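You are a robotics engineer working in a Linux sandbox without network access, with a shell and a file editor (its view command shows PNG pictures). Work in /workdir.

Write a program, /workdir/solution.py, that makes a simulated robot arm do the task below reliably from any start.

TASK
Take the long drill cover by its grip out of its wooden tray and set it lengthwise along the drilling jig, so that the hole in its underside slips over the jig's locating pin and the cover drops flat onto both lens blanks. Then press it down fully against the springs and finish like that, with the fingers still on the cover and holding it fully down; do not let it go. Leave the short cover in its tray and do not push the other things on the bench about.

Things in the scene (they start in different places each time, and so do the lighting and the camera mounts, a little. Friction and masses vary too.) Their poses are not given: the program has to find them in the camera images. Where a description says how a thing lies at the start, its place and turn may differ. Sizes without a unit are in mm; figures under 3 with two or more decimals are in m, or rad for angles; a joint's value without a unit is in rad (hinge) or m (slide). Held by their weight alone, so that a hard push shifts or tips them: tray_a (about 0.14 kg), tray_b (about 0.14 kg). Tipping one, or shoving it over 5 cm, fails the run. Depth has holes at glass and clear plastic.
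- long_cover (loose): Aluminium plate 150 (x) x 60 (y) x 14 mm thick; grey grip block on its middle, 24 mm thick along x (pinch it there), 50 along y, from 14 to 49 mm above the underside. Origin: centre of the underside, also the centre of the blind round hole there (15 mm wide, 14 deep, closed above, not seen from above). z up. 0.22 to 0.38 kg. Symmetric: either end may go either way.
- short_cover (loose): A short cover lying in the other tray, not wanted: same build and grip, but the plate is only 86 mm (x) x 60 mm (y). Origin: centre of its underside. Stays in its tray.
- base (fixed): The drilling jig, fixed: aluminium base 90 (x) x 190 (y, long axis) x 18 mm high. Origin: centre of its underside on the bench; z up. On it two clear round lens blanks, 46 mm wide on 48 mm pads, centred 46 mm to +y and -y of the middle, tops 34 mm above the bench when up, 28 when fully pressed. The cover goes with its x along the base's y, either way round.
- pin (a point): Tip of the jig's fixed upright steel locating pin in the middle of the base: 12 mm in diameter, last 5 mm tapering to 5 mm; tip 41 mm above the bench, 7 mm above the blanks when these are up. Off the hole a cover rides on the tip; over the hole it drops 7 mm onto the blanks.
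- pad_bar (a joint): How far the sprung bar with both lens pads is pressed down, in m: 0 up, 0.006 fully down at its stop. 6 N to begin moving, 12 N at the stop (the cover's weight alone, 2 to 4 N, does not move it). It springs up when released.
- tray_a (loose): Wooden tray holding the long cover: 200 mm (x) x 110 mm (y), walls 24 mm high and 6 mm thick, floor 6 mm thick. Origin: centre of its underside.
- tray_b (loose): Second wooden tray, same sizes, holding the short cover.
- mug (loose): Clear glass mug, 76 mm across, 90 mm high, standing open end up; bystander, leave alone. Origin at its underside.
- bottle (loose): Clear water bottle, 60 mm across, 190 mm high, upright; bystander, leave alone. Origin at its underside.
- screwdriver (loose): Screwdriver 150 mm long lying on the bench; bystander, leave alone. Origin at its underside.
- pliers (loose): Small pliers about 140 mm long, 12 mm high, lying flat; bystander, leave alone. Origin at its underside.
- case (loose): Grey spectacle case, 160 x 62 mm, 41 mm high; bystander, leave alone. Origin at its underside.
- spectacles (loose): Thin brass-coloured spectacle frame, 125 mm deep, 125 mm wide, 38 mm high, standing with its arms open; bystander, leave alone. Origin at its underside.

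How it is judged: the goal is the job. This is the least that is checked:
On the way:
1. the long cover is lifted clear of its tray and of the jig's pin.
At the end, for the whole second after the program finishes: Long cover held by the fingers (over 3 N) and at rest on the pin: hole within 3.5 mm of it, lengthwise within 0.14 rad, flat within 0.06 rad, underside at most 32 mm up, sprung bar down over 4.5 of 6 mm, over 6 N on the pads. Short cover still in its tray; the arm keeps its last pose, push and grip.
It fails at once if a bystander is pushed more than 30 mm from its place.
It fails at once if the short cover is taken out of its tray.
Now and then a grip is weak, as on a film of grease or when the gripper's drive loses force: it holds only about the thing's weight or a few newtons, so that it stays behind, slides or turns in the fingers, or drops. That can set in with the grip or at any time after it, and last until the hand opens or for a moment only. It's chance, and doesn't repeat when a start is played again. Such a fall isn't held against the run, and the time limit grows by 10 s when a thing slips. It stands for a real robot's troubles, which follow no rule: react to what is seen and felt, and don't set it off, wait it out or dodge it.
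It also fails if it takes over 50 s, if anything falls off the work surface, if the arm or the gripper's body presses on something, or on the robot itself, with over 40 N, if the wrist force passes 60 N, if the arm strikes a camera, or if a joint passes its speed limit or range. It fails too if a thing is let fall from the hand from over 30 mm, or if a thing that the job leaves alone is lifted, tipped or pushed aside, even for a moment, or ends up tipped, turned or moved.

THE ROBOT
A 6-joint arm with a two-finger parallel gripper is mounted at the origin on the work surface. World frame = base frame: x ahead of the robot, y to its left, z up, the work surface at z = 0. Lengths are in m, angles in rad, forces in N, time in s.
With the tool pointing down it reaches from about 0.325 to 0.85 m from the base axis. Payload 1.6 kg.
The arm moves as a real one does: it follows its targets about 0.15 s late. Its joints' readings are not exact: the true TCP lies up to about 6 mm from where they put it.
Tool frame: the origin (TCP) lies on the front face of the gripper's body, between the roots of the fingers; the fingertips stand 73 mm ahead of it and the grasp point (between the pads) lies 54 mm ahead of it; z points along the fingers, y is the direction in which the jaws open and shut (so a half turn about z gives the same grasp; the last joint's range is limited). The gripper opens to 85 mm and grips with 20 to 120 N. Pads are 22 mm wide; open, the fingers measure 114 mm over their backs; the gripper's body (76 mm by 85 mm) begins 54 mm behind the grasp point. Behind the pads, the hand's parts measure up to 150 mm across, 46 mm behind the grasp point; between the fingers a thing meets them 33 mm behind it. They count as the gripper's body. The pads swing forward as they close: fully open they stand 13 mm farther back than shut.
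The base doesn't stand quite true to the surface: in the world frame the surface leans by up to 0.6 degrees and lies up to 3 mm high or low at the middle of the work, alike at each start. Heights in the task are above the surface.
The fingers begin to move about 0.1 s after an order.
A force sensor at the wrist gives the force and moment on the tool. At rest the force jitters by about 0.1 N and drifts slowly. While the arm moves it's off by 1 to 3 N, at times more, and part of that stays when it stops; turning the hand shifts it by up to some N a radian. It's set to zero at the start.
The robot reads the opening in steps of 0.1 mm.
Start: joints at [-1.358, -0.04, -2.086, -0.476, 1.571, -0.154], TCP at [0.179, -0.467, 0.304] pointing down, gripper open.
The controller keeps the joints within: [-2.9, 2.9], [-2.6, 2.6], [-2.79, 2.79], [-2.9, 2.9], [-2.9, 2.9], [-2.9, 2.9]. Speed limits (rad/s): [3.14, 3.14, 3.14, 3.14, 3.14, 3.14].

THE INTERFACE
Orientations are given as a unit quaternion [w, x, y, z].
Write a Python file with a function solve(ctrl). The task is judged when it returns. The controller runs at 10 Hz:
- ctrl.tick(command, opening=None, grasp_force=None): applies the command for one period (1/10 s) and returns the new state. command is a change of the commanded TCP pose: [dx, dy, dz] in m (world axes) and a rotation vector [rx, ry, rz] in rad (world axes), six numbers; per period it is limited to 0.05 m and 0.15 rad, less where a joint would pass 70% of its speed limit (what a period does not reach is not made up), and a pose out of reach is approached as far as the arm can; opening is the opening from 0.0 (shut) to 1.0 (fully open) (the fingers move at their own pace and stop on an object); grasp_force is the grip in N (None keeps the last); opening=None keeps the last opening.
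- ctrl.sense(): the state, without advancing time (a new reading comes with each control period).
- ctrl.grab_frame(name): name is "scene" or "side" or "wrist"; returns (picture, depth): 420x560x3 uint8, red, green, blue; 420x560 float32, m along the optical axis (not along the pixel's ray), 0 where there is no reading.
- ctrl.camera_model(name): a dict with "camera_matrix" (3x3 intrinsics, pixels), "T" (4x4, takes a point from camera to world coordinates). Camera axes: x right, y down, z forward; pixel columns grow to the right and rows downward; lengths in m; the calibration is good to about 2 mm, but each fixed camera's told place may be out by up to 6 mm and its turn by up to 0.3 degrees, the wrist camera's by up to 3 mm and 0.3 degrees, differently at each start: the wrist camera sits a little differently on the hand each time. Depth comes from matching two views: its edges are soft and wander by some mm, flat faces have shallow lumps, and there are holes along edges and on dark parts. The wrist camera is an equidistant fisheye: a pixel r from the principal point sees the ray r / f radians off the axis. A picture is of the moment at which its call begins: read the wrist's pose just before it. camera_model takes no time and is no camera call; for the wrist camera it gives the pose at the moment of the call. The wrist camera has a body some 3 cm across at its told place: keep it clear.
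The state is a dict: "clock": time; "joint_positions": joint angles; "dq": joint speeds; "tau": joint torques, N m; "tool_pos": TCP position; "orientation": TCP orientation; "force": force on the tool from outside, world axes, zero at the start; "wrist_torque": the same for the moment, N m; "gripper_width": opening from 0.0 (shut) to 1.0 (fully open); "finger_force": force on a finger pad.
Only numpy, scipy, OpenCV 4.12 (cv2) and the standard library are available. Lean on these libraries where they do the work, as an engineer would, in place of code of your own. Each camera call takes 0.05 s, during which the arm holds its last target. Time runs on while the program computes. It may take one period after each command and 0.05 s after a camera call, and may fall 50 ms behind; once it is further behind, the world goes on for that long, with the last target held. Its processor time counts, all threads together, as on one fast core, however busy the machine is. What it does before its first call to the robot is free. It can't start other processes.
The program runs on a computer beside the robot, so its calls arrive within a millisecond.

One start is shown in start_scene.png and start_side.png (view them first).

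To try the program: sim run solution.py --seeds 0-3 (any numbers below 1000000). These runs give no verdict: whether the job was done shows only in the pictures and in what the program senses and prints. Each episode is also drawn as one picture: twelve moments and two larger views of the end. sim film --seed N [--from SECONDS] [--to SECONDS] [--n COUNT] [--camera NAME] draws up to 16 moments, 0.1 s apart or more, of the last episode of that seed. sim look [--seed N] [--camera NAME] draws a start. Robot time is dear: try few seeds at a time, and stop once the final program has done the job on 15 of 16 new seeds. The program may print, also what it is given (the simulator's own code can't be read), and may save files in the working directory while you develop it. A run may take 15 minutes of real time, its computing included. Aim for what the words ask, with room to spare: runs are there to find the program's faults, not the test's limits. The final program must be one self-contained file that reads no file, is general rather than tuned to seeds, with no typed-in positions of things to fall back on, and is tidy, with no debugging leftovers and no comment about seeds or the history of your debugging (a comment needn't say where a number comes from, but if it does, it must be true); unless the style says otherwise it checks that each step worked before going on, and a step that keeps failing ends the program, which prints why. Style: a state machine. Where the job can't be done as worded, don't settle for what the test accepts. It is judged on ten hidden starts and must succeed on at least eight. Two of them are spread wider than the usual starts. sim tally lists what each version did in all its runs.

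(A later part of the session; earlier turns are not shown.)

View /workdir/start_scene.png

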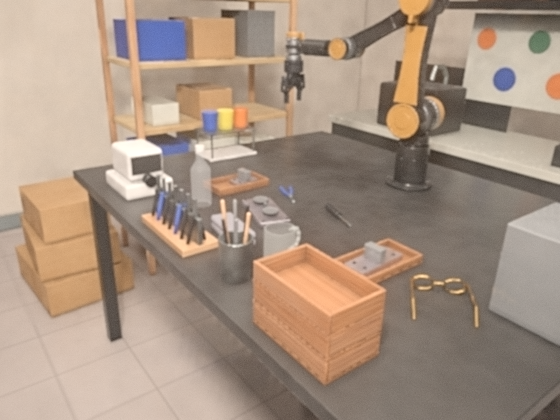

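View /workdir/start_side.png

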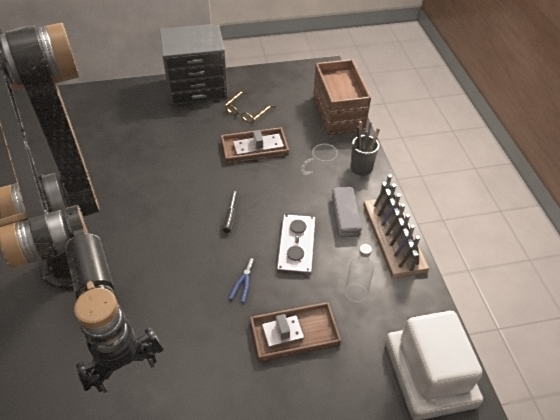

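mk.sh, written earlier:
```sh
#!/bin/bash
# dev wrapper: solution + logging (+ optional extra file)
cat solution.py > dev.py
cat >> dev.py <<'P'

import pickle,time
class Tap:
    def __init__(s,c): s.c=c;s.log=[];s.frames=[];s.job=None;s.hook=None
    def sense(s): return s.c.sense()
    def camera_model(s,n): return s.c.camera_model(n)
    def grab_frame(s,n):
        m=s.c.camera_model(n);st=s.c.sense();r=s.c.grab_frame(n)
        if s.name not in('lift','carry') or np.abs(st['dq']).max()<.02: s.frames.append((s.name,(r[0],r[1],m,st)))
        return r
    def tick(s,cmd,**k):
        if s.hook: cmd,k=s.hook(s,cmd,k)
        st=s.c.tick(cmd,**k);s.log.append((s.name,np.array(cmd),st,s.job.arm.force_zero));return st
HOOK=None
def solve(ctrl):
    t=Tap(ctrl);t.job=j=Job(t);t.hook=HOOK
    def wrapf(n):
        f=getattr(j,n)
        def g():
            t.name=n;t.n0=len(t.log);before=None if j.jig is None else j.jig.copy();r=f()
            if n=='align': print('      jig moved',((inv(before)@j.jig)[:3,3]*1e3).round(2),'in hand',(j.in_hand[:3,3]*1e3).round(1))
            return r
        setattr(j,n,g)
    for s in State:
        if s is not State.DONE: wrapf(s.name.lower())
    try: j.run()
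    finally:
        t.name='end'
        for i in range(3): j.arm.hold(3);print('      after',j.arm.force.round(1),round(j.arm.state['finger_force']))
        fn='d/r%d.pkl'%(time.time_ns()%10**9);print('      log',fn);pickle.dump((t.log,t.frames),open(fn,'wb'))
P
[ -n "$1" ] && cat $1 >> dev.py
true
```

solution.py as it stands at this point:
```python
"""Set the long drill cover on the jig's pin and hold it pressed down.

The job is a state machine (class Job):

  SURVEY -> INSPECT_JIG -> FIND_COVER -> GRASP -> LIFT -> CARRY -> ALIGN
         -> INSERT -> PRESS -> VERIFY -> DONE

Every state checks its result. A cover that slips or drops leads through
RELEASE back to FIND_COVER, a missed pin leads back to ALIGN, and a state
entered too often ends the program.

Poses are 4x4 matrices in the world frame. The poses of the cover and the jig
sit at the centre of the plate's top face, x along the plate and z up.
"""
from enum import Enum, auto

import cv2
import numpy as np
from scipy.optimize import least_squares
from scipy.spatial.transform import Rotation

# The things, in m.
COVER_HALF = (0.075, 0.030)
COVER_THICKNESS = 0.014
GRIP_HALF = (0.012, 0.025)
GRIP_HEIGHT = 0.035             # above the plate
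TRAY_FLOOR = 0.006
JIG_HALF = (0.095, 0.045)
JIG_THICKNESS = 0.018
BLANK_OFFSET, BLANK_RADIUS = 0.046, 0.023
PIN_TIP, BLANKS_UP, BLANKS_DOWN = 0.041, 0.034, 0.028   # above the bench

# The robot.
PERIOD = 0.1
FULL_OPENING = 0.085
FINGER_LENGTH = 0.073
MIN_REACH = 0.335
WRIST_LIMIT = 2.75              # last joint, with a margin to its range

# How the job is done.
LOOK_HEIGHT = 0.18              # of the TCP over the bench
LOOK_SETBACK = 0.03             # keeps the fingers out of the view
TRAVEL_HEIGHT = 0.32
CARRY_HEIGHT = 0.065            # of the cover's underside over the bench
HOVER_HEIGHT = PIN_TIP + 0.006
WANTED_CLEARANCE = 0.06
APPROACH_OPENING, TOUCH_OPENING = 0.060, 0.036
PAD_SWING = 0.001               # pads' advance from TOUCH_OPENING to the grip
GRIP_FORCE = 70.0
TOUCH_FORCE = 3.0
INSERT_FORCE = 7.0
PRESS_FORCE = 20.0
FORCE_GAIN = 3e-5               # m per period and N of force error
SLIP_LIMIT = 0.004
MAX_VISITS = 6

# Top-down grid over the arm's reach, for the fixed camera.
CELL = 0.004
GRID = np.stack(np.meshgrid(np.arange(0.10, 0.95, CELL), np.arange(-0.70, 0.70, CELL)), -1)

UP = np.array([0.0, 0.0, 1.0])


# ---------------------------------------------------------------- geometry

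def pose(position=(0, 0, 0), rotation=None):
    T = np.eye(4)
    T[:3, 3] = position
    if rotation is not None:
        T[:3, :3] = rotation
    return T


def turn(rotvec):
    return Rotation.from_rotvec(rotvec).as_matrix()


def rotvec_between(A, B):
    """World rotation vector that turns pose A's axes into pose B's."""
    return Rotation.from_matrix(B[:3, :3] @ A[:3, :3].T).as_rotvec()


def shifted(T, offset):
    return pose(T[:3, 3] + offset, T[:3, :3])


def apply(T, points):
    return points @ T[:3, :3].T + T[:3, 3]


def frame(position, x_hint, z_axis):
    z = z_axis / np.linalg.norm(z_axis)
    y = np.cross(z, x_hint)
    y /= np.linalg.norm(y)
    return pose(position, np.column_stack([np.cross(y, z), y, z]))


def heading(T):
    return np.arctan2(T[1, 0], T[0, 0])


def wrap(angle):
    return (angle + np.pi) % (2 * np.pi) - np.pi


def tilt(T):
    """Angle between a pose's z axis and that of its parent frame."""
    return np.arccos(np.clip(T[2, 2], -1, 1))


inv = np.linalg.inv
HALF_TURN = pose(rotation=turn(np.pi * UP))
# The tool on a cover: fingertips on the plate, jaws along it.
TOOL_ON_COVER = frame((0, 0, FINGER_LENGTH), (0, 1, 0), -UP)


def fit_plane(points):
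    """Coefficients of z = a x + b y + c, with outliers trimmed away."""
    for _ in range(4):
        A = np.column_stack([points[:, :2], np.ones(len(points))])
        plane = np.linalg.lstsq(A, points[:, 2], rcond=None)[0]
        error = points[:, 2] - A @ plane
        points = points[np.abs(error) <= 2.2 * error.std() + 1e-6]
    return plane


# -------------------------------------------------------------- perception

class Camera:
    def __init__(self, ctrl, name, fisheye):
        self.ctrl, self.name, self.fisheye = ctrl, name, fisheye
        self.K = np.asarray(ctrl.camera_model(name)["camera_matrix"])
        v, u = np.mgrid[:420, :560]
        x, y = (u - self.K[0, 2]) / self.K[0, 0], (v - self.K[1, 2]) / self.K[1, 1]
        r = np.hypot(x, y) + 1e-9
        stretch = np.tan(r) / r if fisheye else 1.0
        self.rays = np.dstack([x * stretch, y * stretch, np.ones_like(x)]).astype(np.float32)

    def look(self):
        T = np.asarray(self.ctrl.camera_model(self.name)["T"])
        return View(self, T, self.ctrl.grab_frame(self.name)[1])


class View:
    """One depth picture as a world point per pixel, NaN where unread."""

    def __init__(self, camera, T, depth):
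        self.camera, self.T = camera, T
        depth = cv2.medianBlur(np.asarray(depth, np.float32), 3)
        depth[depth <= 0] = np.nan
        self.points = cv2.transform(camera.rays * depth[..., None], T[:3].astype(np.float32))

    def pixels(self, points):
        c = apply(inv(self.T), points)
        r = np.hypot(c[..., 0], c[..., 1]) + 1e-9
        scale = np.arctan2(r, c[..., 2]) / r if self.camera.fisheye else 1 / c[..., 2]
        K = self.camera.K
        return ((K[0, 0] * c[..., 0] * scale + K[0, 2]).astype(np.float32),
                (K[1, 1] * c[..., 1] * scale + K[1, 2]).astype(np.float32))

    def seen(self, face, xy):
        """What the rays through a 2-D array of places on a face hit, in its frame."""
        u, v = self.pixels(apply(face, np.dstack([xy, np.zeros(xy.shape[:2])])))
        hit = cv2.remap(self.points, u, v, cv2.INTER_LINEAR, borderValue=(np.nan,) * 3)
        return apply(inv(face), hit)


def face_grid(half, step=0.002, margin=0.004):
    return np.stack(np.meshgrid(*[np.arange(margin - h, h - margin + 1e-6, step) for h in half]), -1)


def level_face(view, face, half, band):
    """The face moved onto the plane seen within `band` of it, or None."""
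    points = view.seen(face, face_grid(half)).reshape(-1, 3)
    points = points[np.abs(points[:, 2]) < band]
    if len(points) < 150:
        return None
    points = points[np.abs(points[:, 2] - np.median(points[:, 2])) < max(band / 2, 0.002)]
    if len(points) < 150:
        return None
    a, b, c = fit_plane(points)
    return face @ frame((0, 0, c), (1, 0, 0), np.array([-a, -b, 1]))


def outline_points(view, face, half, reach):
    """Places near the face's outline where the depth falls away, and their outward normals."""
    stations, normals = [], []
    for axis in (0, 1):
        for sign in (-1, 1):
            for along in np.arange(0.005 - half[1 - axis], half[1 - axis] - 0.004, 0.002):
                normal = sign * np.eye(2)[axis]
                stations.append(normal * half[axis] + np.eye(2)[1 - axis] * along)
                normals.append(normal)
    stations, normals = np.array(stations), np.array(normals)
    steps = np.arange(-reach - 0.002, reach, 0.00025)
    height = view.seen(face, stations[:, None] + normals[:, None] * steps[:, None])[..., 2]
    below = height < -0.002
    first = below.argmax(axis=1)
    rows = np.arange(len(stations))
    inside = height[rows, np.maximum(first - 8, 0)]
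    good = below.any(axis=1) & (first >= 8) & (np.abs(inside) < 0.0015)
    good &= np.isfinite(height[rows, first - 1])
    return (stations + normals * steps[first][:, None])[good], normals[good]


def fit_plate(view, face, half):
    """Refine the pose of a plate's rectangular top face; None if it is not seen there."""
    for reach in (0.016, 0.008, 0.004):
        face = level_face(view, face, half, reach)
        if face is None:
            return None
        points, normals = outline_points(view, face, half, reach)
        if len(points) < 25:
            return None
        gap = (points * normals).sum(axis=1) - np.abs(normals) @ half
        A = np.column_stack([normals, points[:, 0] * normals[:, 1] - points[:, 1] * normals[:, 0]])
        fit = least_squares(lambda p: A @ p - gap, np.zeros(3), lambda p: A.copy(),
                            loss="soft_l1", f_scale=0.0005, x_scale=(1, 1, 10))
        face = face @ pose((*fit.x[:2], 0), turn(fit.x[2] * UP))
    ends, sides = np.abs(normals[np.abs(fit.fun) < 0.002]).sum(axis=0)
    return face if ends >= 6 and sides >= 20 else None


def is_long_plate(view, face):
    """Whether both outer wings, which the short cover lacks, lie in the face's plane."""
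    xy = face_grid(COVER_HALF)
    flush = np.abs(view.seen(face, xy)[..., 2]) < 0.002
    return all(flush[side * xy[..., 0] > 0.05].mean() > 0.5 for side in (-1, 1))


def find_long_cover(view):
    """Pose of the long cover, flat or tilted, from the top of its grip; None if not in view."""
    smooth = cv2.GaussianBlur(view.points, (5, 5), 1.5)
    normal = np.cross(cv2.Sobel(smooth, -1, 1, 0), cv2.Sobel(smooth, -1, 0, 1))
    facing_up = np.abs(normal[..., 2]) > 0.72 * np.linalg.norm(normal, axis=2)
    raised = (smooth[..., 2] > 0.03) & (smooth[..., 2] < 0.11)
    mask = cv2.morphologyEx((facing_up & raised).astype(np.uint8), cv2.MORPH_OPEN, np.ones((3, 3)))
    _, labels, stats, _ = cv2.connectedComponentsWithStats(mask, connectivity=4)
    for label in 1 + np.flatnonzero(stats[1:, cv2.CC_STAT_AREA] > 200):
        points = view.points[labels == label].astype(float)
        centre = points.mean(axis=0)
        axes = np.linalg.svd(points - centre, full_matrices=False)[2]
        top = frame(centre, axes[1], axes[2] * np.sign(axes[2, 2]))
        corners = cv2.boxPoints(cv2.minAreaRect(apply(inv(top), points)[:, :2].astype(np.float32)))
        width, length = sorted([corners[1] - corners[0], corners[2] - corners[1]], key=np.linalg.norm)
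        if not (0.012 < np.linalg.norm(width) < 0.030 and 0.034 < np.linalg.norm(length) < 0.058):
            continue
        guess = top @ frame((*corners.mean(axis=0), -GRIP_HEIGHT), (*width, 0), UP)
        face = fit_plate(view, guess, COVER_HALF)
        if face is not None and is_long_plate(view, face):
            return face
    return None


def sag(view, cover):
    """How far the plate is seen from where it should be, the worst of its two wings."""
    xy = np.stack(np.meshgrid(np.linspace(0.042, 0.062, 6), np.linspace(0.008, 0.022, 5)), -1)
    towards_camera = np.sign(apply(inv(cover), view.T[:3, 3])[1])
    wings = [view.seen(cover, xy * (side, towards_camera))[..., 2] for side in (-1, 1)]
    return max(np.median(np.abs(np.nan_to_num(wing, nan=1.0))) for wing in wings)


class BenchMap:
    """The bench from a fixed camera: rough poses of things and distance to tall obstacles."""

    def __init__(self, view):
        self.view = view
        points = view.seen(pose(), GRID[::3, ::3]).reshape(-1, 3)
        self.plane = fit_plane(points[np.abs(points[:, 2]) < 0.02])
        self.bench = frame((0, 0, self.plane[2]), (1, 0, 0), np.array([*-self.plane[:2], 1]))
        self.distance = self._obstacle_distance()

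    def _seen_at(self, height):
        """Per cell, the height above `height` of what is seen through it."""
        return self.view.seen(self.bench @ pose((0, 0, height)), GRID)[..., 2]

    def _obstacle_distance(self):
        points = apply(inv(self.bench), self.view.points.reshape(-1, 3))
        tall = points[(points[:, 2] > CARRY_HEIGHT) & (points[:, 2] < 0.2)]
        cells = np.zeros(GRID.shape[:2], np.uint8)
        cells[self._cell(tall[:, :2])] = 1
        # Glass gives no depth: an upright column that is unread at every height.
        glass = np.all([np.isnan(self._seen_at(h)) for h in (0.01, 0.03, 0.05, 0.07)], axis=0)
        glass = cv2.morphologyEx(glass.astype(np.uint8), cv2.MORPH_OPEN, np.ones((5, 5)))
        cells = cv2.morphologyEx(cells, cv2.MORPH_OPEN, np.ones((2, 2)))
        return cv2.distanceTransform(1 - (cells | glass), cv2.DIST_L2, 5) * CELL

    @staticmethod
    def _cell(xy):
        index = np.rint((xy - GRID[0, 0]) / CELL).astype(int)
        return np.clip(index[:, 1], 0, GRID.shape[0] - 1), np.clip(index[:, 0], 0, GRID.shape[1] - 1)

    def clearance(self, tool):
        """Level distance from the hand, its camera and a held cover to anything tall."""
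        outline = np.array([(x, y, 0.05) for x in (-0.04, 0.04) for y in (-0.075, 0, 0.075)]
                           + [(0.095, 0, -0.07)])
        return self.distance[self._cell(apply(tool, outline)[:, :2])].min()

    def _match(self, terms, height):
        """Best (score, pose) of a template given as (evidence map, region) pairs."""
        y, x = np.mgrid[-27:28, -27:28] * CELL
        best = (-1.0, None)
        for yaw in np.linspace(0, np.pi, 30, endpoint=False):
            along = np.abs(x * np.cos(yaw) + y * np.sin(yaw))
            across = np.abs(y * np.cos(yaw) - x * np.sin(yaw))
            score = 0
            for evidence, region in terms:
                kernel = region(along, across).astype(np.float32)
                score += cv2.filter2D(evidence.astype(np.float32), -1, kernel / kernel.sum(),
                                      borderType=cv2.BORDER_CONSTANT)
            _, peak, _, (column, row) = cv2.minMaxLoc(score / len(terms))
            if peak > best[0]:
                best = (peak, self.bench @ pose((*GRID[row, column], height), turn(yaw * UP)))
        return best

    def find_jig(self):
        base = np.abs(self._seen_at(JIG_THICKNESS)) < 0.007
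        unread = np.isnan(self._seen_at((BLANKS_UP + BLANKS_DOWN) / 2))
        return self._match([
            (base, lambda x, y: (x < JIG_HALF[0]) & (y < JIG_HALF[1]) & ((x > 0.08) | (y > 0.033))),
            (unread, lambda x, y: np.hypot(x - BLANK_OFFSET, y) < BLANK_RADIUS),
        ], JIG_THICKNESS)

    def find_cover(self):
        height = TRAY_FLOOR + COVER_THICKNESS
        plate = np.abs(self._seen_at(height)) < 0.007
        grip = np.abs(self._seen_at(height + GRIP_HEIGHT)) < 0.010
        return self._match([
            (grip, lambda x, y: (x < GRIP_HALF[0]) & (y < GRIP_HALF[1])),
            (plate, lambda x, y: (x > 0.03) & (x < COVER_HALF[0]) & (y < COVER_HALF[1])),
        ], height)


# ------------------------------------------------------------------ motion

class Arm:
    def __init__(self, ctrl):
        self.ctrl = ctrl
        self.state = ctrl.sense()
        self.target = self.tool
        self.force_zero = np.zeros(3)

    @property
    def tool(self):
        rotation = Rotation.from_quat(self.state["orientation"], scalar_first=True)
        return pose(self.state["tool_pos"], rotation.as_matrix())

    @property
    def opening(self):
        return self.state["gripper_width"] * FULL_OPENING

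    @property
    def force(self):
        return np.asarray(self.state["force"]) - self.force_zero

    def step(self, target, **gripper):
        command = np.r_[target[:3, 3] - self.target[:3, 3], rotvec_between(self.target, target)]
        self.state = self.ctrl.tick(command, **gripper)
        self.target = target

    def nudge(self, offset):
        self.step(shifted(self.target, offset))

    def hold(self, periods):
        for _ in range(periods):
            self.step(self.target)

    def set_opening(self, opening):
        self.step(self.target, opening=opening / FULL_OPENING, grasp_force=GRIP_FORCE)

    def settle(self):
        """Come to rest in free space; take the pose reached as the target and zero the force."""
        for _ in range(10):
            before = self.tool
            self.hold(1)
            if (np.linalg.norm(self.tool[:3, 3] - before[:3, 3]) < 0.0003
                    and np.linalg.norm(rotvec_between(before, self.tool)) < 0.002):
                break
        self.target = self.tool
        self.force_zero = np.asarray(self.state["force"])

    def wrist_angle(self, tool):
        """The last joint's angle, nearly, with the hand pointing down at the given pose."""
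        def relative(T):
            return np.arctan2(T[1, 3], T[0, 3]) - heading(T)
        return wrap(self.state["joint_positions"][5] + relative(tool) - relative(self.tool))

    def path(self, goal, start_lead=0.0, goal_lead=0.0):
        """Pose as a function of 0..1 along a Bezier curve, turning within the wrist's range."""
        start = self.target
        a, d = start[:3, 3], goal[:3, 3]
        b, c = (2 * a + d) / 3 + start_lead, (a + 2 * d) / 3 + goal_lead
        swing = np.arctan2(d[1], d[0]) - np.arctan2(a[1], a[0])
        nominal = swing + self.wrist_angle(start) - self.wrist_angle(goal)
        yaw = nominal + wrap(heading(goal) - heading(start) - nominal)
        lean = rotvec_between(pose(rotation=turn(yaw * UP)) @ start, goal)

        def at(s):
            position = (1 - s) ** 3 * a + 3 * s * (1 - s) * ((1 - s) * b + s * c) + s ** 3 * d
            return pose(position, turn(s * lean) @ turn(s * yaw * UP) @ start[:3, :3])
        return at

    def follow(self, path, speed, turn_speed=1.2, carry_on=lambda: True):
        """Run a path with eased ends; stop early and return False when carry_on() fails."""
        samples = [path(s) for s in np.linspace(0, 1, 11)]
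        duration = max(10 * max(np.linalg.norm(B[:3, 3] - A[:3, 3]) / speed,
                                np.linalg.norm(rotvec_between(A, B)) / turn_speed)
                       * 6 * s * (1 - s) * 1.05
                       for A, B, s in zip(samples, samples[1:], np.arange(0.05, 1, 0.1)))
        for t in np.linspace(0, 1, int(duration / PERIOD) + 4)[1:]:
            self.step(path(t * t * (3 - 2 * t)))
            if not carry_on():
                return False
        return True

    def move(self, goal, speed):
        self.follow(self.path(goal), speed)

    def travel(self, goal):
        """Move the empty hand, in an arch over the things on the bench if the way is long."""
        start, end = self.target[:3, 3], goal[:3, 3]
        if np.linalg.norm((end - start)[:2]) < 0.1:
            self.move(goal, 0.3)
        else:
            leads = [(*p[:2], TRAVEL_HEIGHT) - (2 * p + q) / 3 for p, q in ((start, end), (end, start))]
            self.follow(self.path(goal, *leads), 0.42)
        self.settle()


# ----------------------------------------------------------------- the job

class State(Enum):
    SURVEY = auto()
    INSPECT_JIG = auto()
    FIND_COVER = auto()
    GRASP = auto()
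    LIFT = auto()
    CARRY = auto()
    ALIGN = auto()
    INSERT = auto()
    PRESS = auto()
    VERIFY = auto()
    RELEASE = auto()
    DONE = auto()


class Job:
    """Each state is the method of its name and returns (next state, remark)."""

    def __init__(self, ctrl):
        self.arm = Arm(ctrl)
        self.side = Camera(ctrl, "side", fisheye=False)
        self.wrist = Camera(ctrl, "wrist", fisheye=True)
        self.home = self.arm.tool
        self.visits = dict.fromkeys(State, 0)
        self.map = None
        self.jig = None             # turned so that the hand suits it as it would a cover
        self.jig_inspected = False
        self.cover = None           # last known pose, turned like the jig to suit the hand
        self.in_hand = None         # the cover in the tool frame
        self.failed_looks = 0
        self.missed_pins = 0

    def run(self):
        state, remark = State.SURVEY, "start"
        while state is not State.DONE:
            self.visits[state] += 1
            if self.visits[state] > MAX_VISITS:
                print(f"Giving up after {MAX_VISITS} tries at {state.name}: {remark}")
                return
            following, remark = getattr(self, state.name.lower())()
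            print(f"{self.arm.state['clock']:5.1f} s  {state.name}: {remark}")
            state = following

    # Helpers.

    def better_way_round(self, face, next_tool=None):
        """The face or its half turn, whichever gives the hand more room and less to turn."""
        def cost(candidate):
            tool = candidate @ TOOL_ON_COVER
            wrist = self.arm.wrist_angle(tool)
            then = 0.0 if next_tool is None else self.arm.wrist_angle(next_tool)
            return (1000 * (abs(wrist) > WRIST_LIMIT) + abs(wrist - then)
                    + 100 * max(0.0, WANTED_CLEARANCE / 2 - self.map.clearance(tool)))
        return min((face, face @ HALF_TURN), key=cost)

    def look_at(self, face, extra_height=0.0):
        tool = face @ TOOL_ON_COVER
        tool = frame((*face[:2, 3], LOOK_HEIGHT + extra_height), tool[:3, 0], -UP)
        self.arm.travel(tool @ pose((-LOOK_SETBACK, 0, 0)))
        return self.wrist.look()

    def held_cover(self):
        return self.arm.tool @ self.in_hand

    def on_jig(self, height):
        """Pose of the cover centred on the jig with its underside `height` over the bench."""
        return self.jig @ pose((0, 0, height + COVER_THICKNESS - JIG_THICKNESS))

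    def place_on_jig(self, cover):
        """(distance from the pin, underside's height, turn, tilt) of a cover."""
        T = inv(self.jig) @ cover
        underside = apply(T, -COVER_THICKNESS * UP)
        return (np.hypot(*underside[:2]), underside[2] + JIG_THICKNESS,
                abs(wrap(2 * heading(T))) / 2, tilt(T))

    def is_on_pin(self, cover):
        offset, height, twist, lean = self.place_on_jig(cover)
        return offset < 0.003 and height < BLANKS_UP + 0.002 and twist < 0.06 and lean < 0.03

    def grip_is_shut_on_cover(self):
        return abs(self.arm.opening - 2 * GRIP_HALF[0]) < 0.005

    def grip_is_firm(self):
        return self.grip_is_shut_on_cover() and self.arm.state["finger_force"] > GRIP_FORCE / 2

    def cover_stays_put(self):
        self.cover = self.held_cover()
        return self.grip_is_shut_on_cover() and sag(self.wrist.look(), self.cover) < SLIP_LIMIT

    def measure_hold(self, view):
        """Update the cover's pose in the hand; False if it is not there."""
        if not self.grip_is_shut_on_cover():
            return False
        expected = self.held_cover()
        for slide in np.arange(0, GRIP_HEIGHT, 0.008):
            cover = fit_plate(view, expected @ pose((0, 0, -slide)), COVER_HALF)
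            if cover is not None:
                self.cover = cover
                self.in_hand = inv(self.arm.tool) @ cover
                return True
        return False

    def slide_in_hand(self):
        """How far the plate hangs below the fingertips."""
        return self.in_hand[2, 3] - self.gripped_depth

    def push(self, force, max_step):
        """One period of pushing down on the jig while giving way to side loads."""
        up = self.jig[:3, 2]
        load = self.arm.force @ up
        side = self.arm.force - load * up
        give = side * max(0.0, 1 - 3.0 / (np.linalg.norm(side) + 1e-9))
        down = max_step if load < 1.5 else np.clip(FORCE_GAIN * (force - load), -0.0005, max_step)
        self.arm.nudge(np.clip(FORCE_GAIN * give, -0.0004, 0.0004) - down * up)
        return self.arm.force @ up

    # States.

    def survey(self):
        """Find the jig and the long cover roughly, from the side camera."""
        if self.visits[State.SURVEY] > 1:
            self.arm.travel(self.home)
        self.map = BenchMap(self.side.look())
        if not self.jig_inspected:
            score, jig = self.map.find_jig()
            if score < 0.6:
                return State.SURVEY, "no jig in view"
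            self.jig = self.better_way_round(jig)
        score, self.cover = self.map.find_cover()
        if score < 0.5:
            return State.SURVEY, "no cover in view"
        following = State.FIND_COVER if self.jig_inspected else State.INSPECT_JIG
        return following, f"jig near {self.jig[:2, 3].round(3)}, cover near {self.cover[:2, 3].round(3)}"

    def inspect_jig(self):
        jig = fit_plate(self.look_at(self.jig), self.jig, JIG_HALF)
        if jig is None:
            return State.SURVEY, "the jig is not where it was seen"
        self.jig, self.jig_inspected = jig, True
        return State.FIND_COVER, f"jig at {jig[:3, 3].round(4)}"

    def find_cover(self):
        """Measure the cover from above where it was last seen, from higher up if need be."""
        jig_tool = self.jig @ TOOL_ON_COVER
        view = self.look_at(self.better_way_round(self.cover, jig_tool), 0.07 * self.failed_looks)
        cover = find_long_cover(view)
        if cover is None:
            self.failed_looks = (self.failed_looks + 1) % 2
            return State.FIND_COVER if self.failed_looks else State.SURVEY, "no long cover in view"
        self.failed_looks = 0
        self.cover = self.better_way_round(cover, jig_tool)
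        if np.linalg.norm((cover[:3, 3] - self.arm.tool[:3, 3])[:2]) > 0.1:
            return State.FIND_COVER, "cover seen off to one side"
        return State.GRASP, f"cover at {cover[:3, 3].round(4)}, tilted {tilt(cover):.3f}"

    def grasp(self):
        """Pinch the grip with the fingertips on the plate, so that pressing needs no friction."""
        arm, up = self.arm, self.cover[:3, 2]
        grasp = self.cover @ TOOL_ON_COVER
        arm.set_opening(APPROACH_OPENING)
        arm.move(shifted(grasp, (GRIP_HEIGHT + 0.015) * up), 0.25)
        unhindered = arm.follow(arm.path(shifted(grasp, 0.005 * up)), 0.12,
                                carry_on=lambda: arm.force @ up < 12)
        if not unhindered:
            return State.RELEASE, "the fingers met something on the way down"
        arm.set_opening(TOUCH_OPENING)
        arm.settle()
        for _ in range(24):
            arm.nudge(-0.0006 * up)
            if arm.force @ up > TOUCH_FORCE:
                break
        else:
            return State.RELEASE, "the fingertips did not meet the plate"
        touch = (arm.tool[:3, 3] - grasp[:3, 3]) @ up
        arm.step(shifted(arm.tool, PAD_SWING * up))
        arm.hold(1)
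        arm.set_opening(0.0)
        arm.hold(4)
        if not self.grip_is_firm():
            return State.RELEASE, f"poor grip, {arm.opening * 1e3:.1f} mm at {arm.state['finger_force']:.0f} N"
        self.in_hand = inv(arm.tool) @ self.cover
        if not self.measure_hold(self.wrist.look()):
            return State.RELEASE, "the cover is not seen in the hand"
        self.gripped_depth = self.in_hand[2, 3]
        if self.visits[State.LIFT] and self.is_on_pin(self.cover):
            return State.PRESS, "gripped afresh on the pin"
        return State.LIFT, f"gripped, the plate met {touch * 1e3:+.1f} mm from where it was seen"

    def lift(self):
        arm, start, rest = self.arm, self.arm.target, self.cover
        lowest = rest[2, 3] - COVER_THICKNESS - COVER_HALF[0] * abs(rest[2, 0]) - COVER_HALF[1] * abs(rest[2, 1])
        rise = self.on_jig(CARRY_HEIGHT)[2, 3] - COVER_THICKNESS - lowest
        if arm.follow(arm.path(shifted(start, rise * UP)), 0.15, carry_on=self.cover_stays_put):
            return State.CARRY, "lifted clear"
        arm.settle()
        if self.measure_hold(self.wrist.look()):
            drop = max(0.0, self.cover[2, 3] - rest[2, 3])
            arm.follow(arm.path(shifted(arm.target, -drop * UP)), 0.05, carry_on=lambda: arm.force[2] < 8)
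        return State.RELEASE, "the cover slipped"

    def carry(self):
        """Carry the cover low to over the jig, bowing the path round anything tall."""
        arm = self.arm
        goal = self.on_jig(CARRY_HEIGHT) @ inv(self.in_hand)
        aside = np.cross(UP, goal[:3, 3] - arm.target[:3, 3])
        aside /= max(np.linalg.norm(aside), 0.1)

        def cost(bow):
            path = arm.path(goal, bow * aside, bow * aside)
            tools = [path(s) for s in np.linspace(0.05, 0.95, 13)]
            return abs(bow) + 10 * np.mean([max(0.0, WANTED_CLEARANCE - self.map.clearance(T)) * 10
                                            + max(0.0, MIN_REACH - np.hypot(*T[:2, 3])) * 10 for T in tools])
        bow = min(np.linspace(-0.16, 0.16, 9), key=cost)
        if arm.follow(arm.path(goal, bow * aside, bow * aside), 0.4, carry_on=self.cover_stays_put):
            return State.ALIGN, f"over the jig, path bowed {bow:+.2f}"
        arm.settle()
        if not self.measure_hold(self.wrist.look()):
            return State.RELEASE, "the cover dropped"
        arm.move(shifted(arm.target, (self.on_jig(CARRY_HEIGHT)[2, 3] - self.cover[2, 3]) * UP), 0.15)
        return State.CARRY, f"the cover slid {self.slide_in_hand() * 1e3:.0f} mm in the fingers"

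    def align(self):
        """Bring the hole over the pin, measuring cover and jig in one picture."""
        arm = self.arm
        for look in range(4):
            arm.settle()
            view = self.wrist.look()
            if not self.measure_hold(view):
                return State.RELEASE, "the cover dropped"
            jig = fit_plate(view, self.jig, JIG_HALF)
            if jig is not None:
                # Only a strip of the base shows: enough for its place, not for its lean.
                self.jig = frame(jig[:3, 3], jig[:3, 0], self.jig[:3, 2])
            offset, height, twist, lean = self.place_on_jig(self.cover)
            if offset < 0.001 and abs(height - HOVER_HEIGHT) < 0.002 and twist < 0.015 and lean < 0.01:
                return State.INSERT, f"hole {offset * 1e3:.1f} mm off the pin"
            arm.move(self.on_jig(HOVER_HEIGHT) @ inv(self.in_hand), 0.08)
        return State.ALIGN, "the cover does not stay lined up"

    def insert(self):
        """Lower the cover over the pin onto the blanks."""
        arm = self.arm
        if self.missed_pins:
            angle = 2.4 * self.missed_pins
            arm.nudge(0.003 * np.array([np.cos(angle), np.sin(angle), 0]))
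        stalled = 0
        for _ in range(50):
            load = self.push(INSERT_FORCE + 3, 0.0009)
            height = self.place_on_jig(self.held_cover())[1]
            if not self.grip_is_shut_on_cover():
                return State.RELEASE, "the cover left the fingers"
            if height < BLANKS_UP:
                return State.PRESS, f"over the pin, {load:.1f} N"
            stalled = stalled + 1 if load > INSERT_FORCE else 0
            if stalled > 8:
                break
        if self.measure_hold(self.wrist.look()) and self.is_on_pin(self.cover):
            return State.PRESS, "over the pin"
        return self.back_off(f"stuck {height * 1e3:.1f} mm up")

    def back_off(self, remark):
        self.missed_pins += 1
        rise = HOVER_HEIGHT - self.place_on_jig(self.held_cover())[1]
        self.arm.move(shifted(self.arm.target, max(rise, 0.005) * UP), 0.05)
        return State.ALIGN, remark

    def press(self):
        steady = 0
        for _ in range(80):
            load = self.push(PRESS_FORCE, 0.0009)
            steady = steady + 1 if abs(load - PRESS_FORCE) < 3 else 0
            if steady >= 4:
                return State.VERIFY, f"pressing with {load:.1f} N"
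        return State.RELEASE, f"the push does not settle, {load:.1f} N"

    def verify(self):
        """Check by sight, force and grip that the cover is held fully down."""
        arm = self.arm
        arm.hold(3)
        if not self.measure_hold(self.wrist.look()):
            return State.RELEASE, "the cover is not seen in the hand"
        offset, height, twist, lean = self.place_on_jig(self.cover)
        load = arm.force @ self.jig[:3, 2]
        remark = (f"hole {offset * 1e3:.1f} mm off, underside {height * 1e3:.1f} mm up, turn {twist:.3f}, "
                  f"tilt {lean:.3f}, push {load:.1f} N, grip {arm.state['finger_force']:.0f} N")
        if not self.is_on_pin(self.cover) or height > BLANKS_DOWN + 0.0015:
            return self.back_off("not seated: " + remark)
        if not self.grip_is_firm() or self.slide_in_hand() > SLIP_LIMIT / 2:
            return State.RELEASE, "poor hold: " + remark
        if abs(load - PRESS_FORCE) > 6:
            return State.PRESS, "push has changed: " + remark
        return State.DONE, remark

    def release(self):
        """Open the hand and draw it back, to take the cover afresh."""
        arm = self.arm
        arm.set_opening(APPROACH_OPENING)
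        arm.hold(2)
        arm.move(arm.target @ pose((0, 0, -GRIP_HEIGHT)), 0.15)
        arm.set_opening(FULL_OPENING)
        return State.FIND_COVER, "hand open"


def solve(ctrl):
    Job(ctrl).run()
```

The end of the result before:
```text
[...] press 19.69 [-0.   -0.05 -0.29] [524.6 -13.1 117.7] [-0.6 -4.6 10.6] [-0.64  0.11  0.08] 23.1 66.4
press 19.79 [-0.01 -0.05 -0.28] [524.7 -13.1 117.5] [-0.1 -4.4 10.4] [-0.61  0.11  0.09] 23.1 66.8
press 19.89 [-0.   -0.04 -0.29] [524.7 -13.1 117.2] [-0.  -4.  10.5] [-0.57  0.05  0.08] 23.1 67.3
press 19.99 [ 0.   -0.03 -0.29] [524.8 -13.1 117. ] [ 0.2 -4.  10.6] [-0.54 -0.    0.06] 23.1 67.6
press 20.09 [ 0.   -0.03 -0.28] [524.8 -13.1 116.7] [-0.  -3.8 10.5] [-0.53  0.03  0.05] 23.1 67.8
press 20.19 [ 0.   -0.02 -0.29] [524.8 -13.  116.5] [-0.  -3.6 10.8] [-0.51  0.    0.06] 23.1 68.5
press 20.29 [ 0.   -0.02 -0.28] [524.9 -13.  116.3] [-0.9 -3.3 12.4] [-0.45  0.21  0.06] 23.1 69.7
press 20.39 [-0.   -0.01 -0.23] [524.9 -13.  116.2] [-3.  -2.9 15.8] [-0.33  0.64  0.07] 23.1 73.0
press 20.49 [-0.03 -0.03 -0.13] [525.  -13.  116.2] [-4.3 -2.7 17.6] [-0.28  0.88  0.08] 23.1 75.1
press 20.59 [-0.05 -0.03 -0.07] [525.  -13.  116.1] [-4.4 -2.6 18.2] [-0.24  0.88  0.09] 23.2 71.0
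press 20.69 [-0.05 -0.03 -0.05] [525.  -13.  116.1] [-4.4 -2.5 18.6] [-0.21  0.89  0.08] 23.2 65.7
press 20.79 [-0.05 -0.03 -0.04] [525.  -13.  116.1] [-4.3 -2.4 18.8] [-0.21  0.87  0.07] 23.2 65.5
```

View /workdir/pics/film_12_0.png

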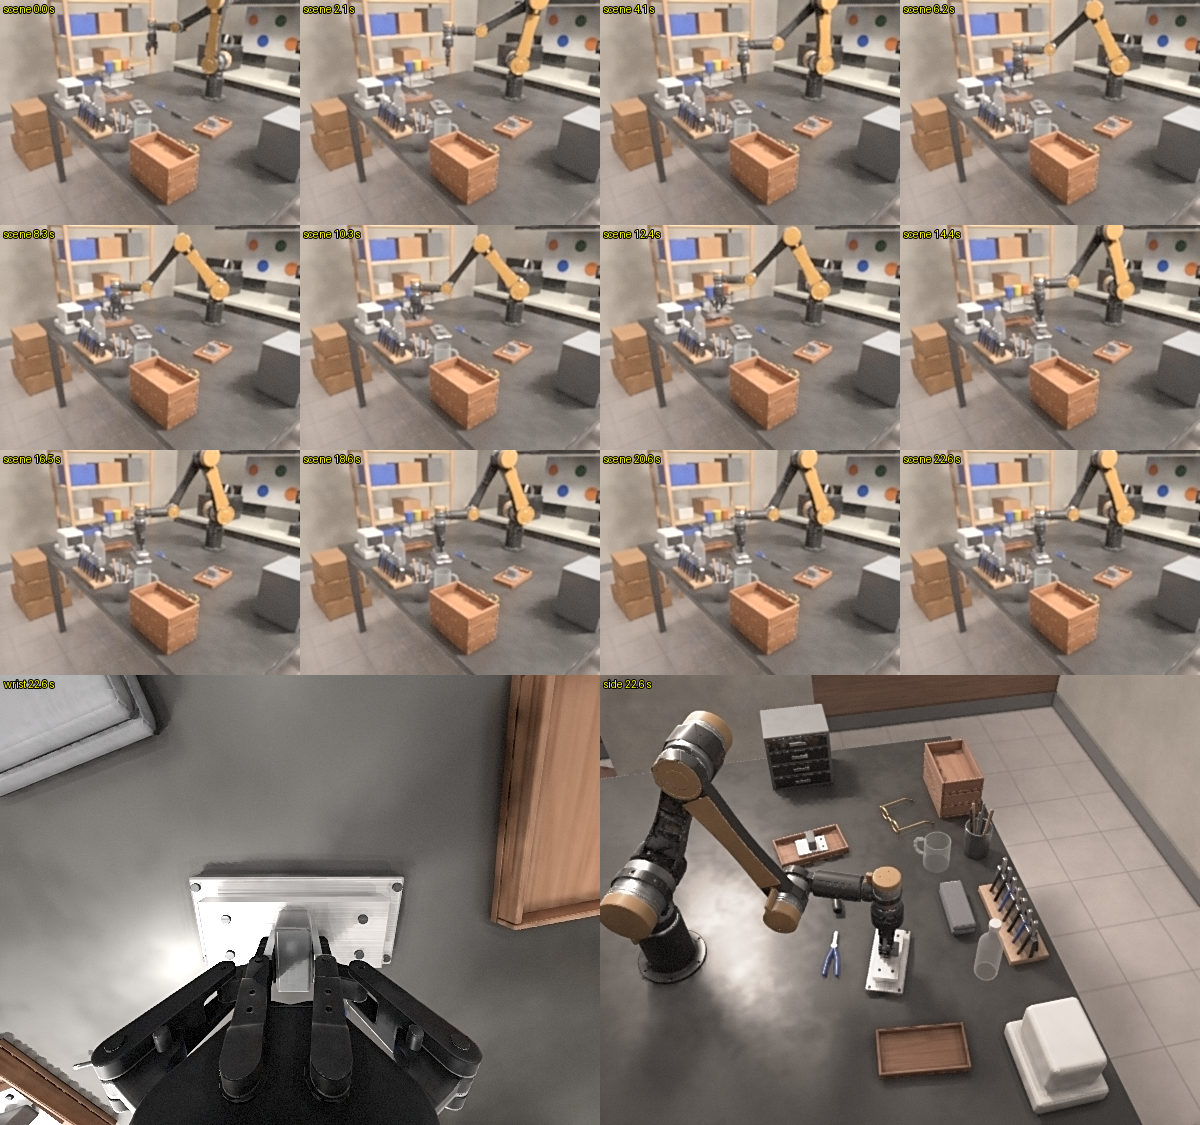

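```bash
cd /workdir; python3 - <<'E'
s=open('solution.py').read()
def R(a,b):
    global s
    assert s.count(a)==1,a
    s=s.replace(a,b)
R("PAD_SWING = 0.001 ","PAD_SWING = 0.0017")
R("MAX_VISITS = 6","MAX_VISITS = 8")
R("""        arm.step(shifted(arm.tool, PAD_SWING * up))
        arm.hold(1)
""","""        arm.step(shifted(arm.tool, PAD_SWING * up))
        arm.hold(3)
""")
R("""        self.target = self.tool
        self.force_zero = np.asarray(self.state["force"])
""","""        self.target = self.tool
        self.zero_force()
""")
R("""    def settle(self):""","""    def zero_force(self):
        self.force_zero = np.asarray(self.state["force"])

    def settle(self):""")
R("""        unhindered = arm.follow(arm.path(shifted(grasp, 0.005 * up))""","""        arm.zero_force()
        unhindered = arm.follow(arm.path(shifted(grasp, 0.004 * up))""")
R("""            if offset < 0.001 and""","""            if self.is_on_pin(self.cover):
                return State.PRESS, "the cover has slid down over the pin"
            if height < PIN_TIP + 0.001 and self.slide_in_hand() > SLIP_LIMIT:
                return State.RELEASE, "the cover has slid down onto the jig"
            if offset < 0.0012 and""")
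R("for look in range(4)","for _ in range(4)")
R("self.slide_in_hand() > SLIP_LIMIT / 2","self.slide_in_hand() > GRIP_HEIGHT / 2")
R("""        self.failed_looks = 0
        self.missed_pins""","""        self.gripped_depth = None   # the plate along the tool's axis, as first gripped
        self.failed_looks = 0
        self.missed_pins""")
open('solution.py','w').write(s)
E
./mk.sh; sim run dev.py --seeds 2-9 | grep -v -e drawn -e after
```

```text
seed 2: ran (23.05 s, 0.45 s of it while the program computed)
  peaks (forces smoothed over 0.04 s; joint_speed as a share of its limit): {'wrist_N': 19.22, 'joint_speed': 0.27}
  printed:
      0.0 s  SURVEY: jig near [ 0.476 -0.128], cover near [ 0.376 -0.332]
      3.6 s  INSPECT_JIG: jig at [ 0.4705 -0.1326  0.0192]
      6.7 s  FIND_COVER: cover at [ 0.3708 -0.3328  0.0213], tilted 0.004
     10.4 s  GRASP: gripped, the plate met -1.5 mm from where it was seen
     11.8 s  LIFT: lifted clear
     15.7 s  CARRY: over the jig, path bowed +0.00
          jig moved [-0.74 -0.68  0.1 ] in hand [ 1.6  0.5 73. ]
     16.9 s  ALIGN: hole 0.7 mm off the pin
     18.5 s  INSERT: over the pin, 5.3 N
     20.5 s  PRESS: pressing with 17.0 N
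     20.8 s  VERIFY: hole 1.1 mm off, underside 27.9 mm up, turn 0.000, tilt 0.002, push 15.0 N, grip 73 N
          log d/r279218107.pkl
seed 3: ran (25.12 s, 0.32 s of it while the program computed)
  peaks (forces smoothed over 0.04 s; joint_speed as a share of its limit): {'wrist_N': 19.15, 'joint_speed': 0.3}
  printed:
      0.0 s  SURVEY: jig near [ 0.516 -0.004], cover near [ 0.388 -0.276]
      4.0 s  INSPECT_JIG: jig at [ 0.5153 -0.0033  0.0214]
      7.4 s  FIND_COVER: cover at [ 0.3886 -0.2734  0.0231], tilted 0.007
     11.5 s  GRASP: gripped, the plate met -3.4 mm from where it was seen
     12.8 s  LIFT: lifted clear
     17.0 s  CARRY: over the jig, path bowed +0.00
          jig moved [-0.37 -0.35 -0.02] in hand [ 1.5  0.1 71.2]
     18.2 s  ALIGN: hole 0.8 mm off the pin
     19.9 s  INSERT: over the pin, 4.2 N
     22.6 s  PRESS: pressing with 18.8 N
     22.9 s  VERIFY: hole 1.3 mm off, underside 28.0 mm up, turn 0.001, tilt 0.003, push 18.2 N, grip 72 N
          log d/r448221579.pkl
seed 4: ran (24.81 s, 0.51 s of it while the program computed)
  peaks (forces smoothed over 0.04 s; joint_speed as a share of its limit): {'wrist_N': 16.57, 'joint_speed': 0.29}
  printed:
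      0.0 s  SURVEY: jig near [0.624 0.08 ], cover near [ 0.532 -0.404]
      5.0 s  INSPECT_JIG: jig at [0.6303 0.0803 0.0183]
      8.1 s  FIND_COVER: cover at [ 0.5404 -0.4024  0.02  ], tilted 0.004
     11.7 s  GRASP: gripped, the plate met +0.3 mm from where it was seen
     13.0 s  LIFT: lifted clear
     16.3 s  CARRY: over the jig, path bowed +0.04
          jig moved [-0.46 -0.44 -0.03] in hand [ 1.2 -0.1 74.6]
     17.6 s  ALIGN: hole 0.8 mm off the pin
     19.3 s  INSERT: over the pin, 2.8 N
     22.3 s  PRESS: pressing with 18.1 N
     22.6 s  VERIFY: hole 1.2 mm off, underside 28.0 mm up, turn 0.002, tilt 0.003, push 18.0 N, grip 73 N
          log d/r258093744.pkl
seed 5: ran (25.62 s, 0.62 s of it while the program computed)
  peaks (forces smoothed over 0.04 s; joint_speed as a share of its limit): {'wrist_N': 17.02, 'joint_speed': 0.27}
  printed:
      0.0 s  SURVEY: jig near [ 0.616 -0.024], cover near [0.344 0.384]
      4.6 s  INSPECT_JIG: jig at [ 0.6231 -0.0255  0.0183]
      7.7 s  FIND_COVER: cover at [0.3483 0.3918 0.0213], tilted 0.008
     11.3 s  GRASP: gripped, the plate met +0.0 mm from where it was seen
     12.6 s  LIFT: lifted clear
     16.4 s  CARRY: over the jig, path bowed +0.00
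          jig moved [-0.51 -0.44  0.07] in hand [ 1.   0.8 76.5]
     18.4 s  ALIGN: hole 0.8 mm off the pin
     20.2 s  INSERT: over the pin, 5.5 N
     23.1 s  PRESS: pressing with 18.1 N
     23.4 s  VERIFY: hole 0.7 mm off, underside 28.1 mm up, turn 0.001, tilt 0.001, push 17.8 N, grip 76 N
          log d/r312326381.pkl
seed 6: ran (25.0 s, 0.4 s of it while the program computed)
  peaks (forces smoothed over 0.04 s; joint_speed as a share of its limit): {'wrist_N': 18.19, 'joint_speed': 0.31}
  printed:
      0.0 s  SURVEY: jig near [0.552 0.072], cover near [0.544 0.36 ]
      4.5 s  INSPECT_JIG: jig at [0.5479 0.0692 0.0221]
      7.4 s  FIND_COVER: cover at [0.5432 0.3639 0.0251], tilted 0.003
     11.4 s  GRASP: gripped, the plate met -3.6 mm from where it was seen
     12.8 s  LIFT: lifted clear
     16.7 s  CARRY: over the jig, path bowed -0.08
          jig moved [ 0.17 -0.59  0.1 ] in hand [ 1.8  0.8 70.4]
     17.9 s  ALIGN: hole 1.0 mm off the pin
     19.6 s  INSERT: over the pin, 5.8 N
     22.4 s  PRESS: pressing with 18.2 N
     22.8 s  VERIFY: hole 1.1 mm off, underside 28.0 mm up, turn 0.001, tilt 0.001, push 17.7 N, grip 72 N
          log d/r168690457.pkl
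seed 7: ran (23.51 s, 0.46 s of it while the program computed)
  peaks (forces smoothed over 0.04 s; joint_speed as a share of its limit): {'wrist_N': 18.52, 'joint_speed': 0.29}
  printed:
      0.0 s  SURVEY: jig near [ 0.544 -0.032], cover near [ 0.488 -0.408]
      4.1 s  INSPECT_JIG: jig at [ 0.548  -0.0346  0.0201]
      6.9 s  FIND_COVER: cover at [ 0.4955 -0.4109  0.0221], tilted 0.002
     10.8 s  GRASP: gripped, the plate met -1.9 mm from where it was seen
     12.2 s  LIFT: lifted clear
     15.3 s  CARRY: over the jig, path bowed +0.00
          jig moved [ 0.94 -0.33  0.11] in hand [ 1.3 -0.9 72. ]
     16.6 s  ALIGN: hole 0.4 mm off the pin
     18.4 s  INSERT: over the pin, 6.0 N
     21.0 s  PRESS: pressing with 18.4 N
     21.3 s  VERIFY: hole 0.2 mm off, underside 28.2 mm up, turn 0.001, tilt 0.001, push 18.2 N, grip 73 N
          log d/r961671433.pkl
seed 8: ran (22.98 s, 0.48 s of it while the program computed)
  peaks (forces smoothed over 0.04 s; joint_speed as a share of its limit): {'wrist_N': 17.17, 'joint_speed': 0.34}
  printed:
      0.0 s  SURVEY: jig near [0.46  0.076], cover near [0.452 0.296]
      4.3 s  INSPECT_JIG: jig at [0.4628 0.0864 0.0204]
      6.8 s  FIND_COVER: cover at [0.4531 0.3067 0.0233], tilted 0.009
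     10.7 s  GRASP: gripped, the plate met -2.2 mm from where it was seen
     12.1 s  LIFT: lifted clear
     15.1 s  CARRY: over the jig, path bowed +0.00
          jig moved [-1.36 -0.36  0.06] in hand [ 1.6 -1.1 72.1]
     16.3 s  ALIGN: hole 0.2 mm off the pin
     18.0 s  INSERT: over the pin, 5.7 N
     20.4 s  PRESS: pressing with 17.7 N
     20.7 s  VERIFY: hole 0.6 mm off, underside 28.0 mm up, turn 0.000, tilt 0.001, push 17.8 N, grip 65 N
          log d/r484346321.pkl
seed 9: ran (24.73 s, 0.28 s of it while the program computed)
  peaks (forces smoothed over 0.04 s; joint_speed as a share of its limit): {'wrist_N': 18.46, 'joint_speed': 0.28}
  printed:
      0.0 s  SURVEY: jig near [ 0.504 -0.136], cover near [0.38  0.404]
      3.4 s  INSPECT_JIG: jig at [ 0.5127 -0.145   0.0211]
      6.9 s  FIND_COVER: cover at [0.3934 0.4032 0.0246], tilted 0.009
     10.8 s  GRASP: gripped, the plate met -3.1 mm from where it was seen
     12.2 s  LIFT: lifted clear
     16.1 s  CARRY: over the jig, path bowed +0.00
          jig moved [-1.3  -0.76 -0.27] in hand [ 0.6  1.2 71.4]
     17.9 s  ALIGN: hole 0.6 mm off the pin
     19.6 s  INSERT: over the pin, 5.1 N
     22.2 s  PRESS: pressing with 18.5 N
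     22.5 s  VERIFY: hole 0.4 mm off, underside 28.0 mm up, turn 0.000, tilt 0.001, push 18.0 N, grip 72 N
          log d/r67716170.pkl
8 run
```

```bash
cd /workdir; sed -i 's/^PRESS_FORCE = 20.0/PRESS_FORCE = 25.0/' solution.py
cat > inj.py <<'E'
def HOOK(t,cmd,k):
    j=t.job;st=t.__dict__.setdefault('st',{'n':None})
    if st['n'] is None and t.name==PH and COND(t,j): st['n']=0;print('      INJECT at',j.arm.state['clock'],j.arm.tool[:3,3].round(3))
    if st['n'] is not None and st['n']>=0:
        if 'opening' in k and k['opening']>0: st['n']=-1
        else:
            st['n']+=1
            if st['n']<=DUR: k=dict(k,opening=OPEN/85)
            else: k=dict(k,opening=0.);st['n']=-1
    return cmd,k
dj=lambda j:np.linalg.norm((j.arm.tool[:3,3]-j.jig[:3,3])[:2])
E
run(){ (cat inj.py; echo "$2") > i.py; ./mk.sh i.py; sim run dev.py --seeds $1-$1 | grep -v -e after -e 'jig moved' -e printed -e '1 run'; }
run 10 "PH='carry';COND=lambda t,j:len(t.log)-t.n0>=4;DUR=2;OPEN=32"
run 11 "PH='carry';COND=lambda t,j:dj(j)<.13;DUR=2;OPEN=32"
run 12 "PH='carry';COND=lambda t,j:dj(j)<.05;DUR=2;OPEN=32"
```

```text
seed 10: ran (36.23 s, 0.47 s of it while the program computed)
  peaks (forces smoothed over 0.04 s; joint_speed as a share of its limit): {'wrist_N': 22.02, 'joint_speed': 0.29}
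      0.0 s  SURVEY: jig near [0.604 0.028], cover near [ 0.388 -0.208]
      4.6 s  INSPECT_JIG: jig at [0.6109 0.0262 0.0191]
      7.1 s  FIND_COVER: cover at [ 0.3935 -0.2063  0.0205], tilted 0.006
     10.6 s  GRASP: gripped, the plate met -0.8 mm from where it was seen
     12.0 s  LIFT: lifted clear
          INJECT at 12.575 [ 0.415 -0.182  0.155]
     13.3 s  CARRY: the cover dropped
     14.3 s  RELEASE: hand open
     15.1 s  FIND_COVER: cover at [ 0.4408 -0.1636  0.034 ], tilted 0.187
     18.8 s  GRASP: poor grip, 23.7 mm at 14 N
     19.8 s  RELEASE: hand open
     20.8 s  FIND_COVER: cover at [ 0.4438 -0.1623  0.0342], tilted 0.189
     24.4 s  GRASP: gripped, the plate met -0.4 mm from where it was seen
     25.8 s  LIFT: lifted clear
     27.7 s  CARRY: over the jig, path bowed +0.00
     29.0 s  ALIGN: hole 0.2 mm off the pin
     30.7 s  INSERT: over the pin, 5.0 N
     33.7 s  PRESS: pressing with 22.6 N
     34.0 s  VERIFY: hole 0.3 mm off, underside 27.9 mm up, turn 0.000, tilt 0.005, push 22.8 N, grip 72 N
          log d/r807283472.pkl
seed 10 drawn, picture: /workdir/pics/film_21_10.png
seed 11: ran (31.94 s, 0.39 s of it while the program computed)
  peaks (forces smoothed over 0.04 s; joint_speed as a share of its limit): {'wrist_N': 27.05, 'joint_speed': 0.35}
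      0.0 s  SURVEY: jig near [0.428 0.084], cover near [0.42  0.364]
      4.3 s  INSPECT_JIG: jig at [0.429  0.0837 0.0191]
      7.1 s  FIND_COVER: cover at [0.4205 0.3666 0.0223], tilted 0.008
     10.7 s  GRASP: gripped, the plate met -0.9 mm from where it was seen
     12.1 s  LIFT: lifted clear
          INJECT at 14.1917 [0.425 0.199 0.154]
     14.9 s  CARRY: the cover dropped
     15.9 s  RELEASE: hand open
     16.7 s  FIND_COVER: cover at [0.4254 0.1787 0.0391], tilted 0.325
     20.6 s  GRASP: gripped, the plate met -0.8 mm from where it was seen
     21.9 s  LIFT: lifted clear
     23.3 s  CARRY: over the jig, path bowed +0.00
     25.3 s  ALIGN: hole 0.5 mm off the pin
     27.1 s  INSERT: over the pin, 5.9 N
     29.4 s  PRESS: pressing with 24.2 N
     29.7 s  VERIFY: hole 0.2 mm off, underside 28.0 mm up, turn 0.001, tilt 0.004, push 22.7 N, grip 72 N
          log d/r808005481.pkl
seed 11 drawn, picture: /workdir/pics/film_22_11.png
seed 12: ran (35.48 s, 0.38 s of it while the program computed)
  peaks (forces smoothed over 0.04 s; joint_speed as a share of its limit): {'wrist_N': 20.27, 'joint_speed': 0.34}
      0.0 s  SURVEY: jig near [ 0.604 -0.044], cover near [ 0.528 -0.3  ]
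      4.2 s  INSPECT_JIG: jig at [ 0.6136 -0.0474  0.0227]
      6.8 s  FIND_COVER: cover at [ 0.5396 -0.299   0.0245], tilted 0.006
     10.9 s  GRASP: poor grip, 23.6 mm at 26 N
     11.9 s  RELEASE: hand open
     12.9 s  FIND_COVER: cover at [ 0.5401 -0.299   0.0245], tilted 0.007
     17.2 s  GRASP: gripped, the plate met -4.3 mm from where it was seen
     18.5 s  LIFT: lifted clear
          INJECT at 21.075 [ 0.601 -0.083  0.155]
     22.3 s  CARRY: the cover slid 26 mm in the fingers
     22.9 s  CARRY: over the jig, path bowed +0.00
     24.3 s  ALIGN: hole 0.3 mm off the pin
     25.9 s  INSERT: over the pin, 4.3 N
     32.9 s  PRESS: pressing with 22.6 N
     33.2 s  VERIFY: hole 0.7 mm off, underside 27.7 mm up, turn 0.012, tilt 0.003, push 22.5 N, grip 71 N
          log d/r525348521.pkl
seed 12 drawn, picture: /workdir/pics/film_23_12.png
```

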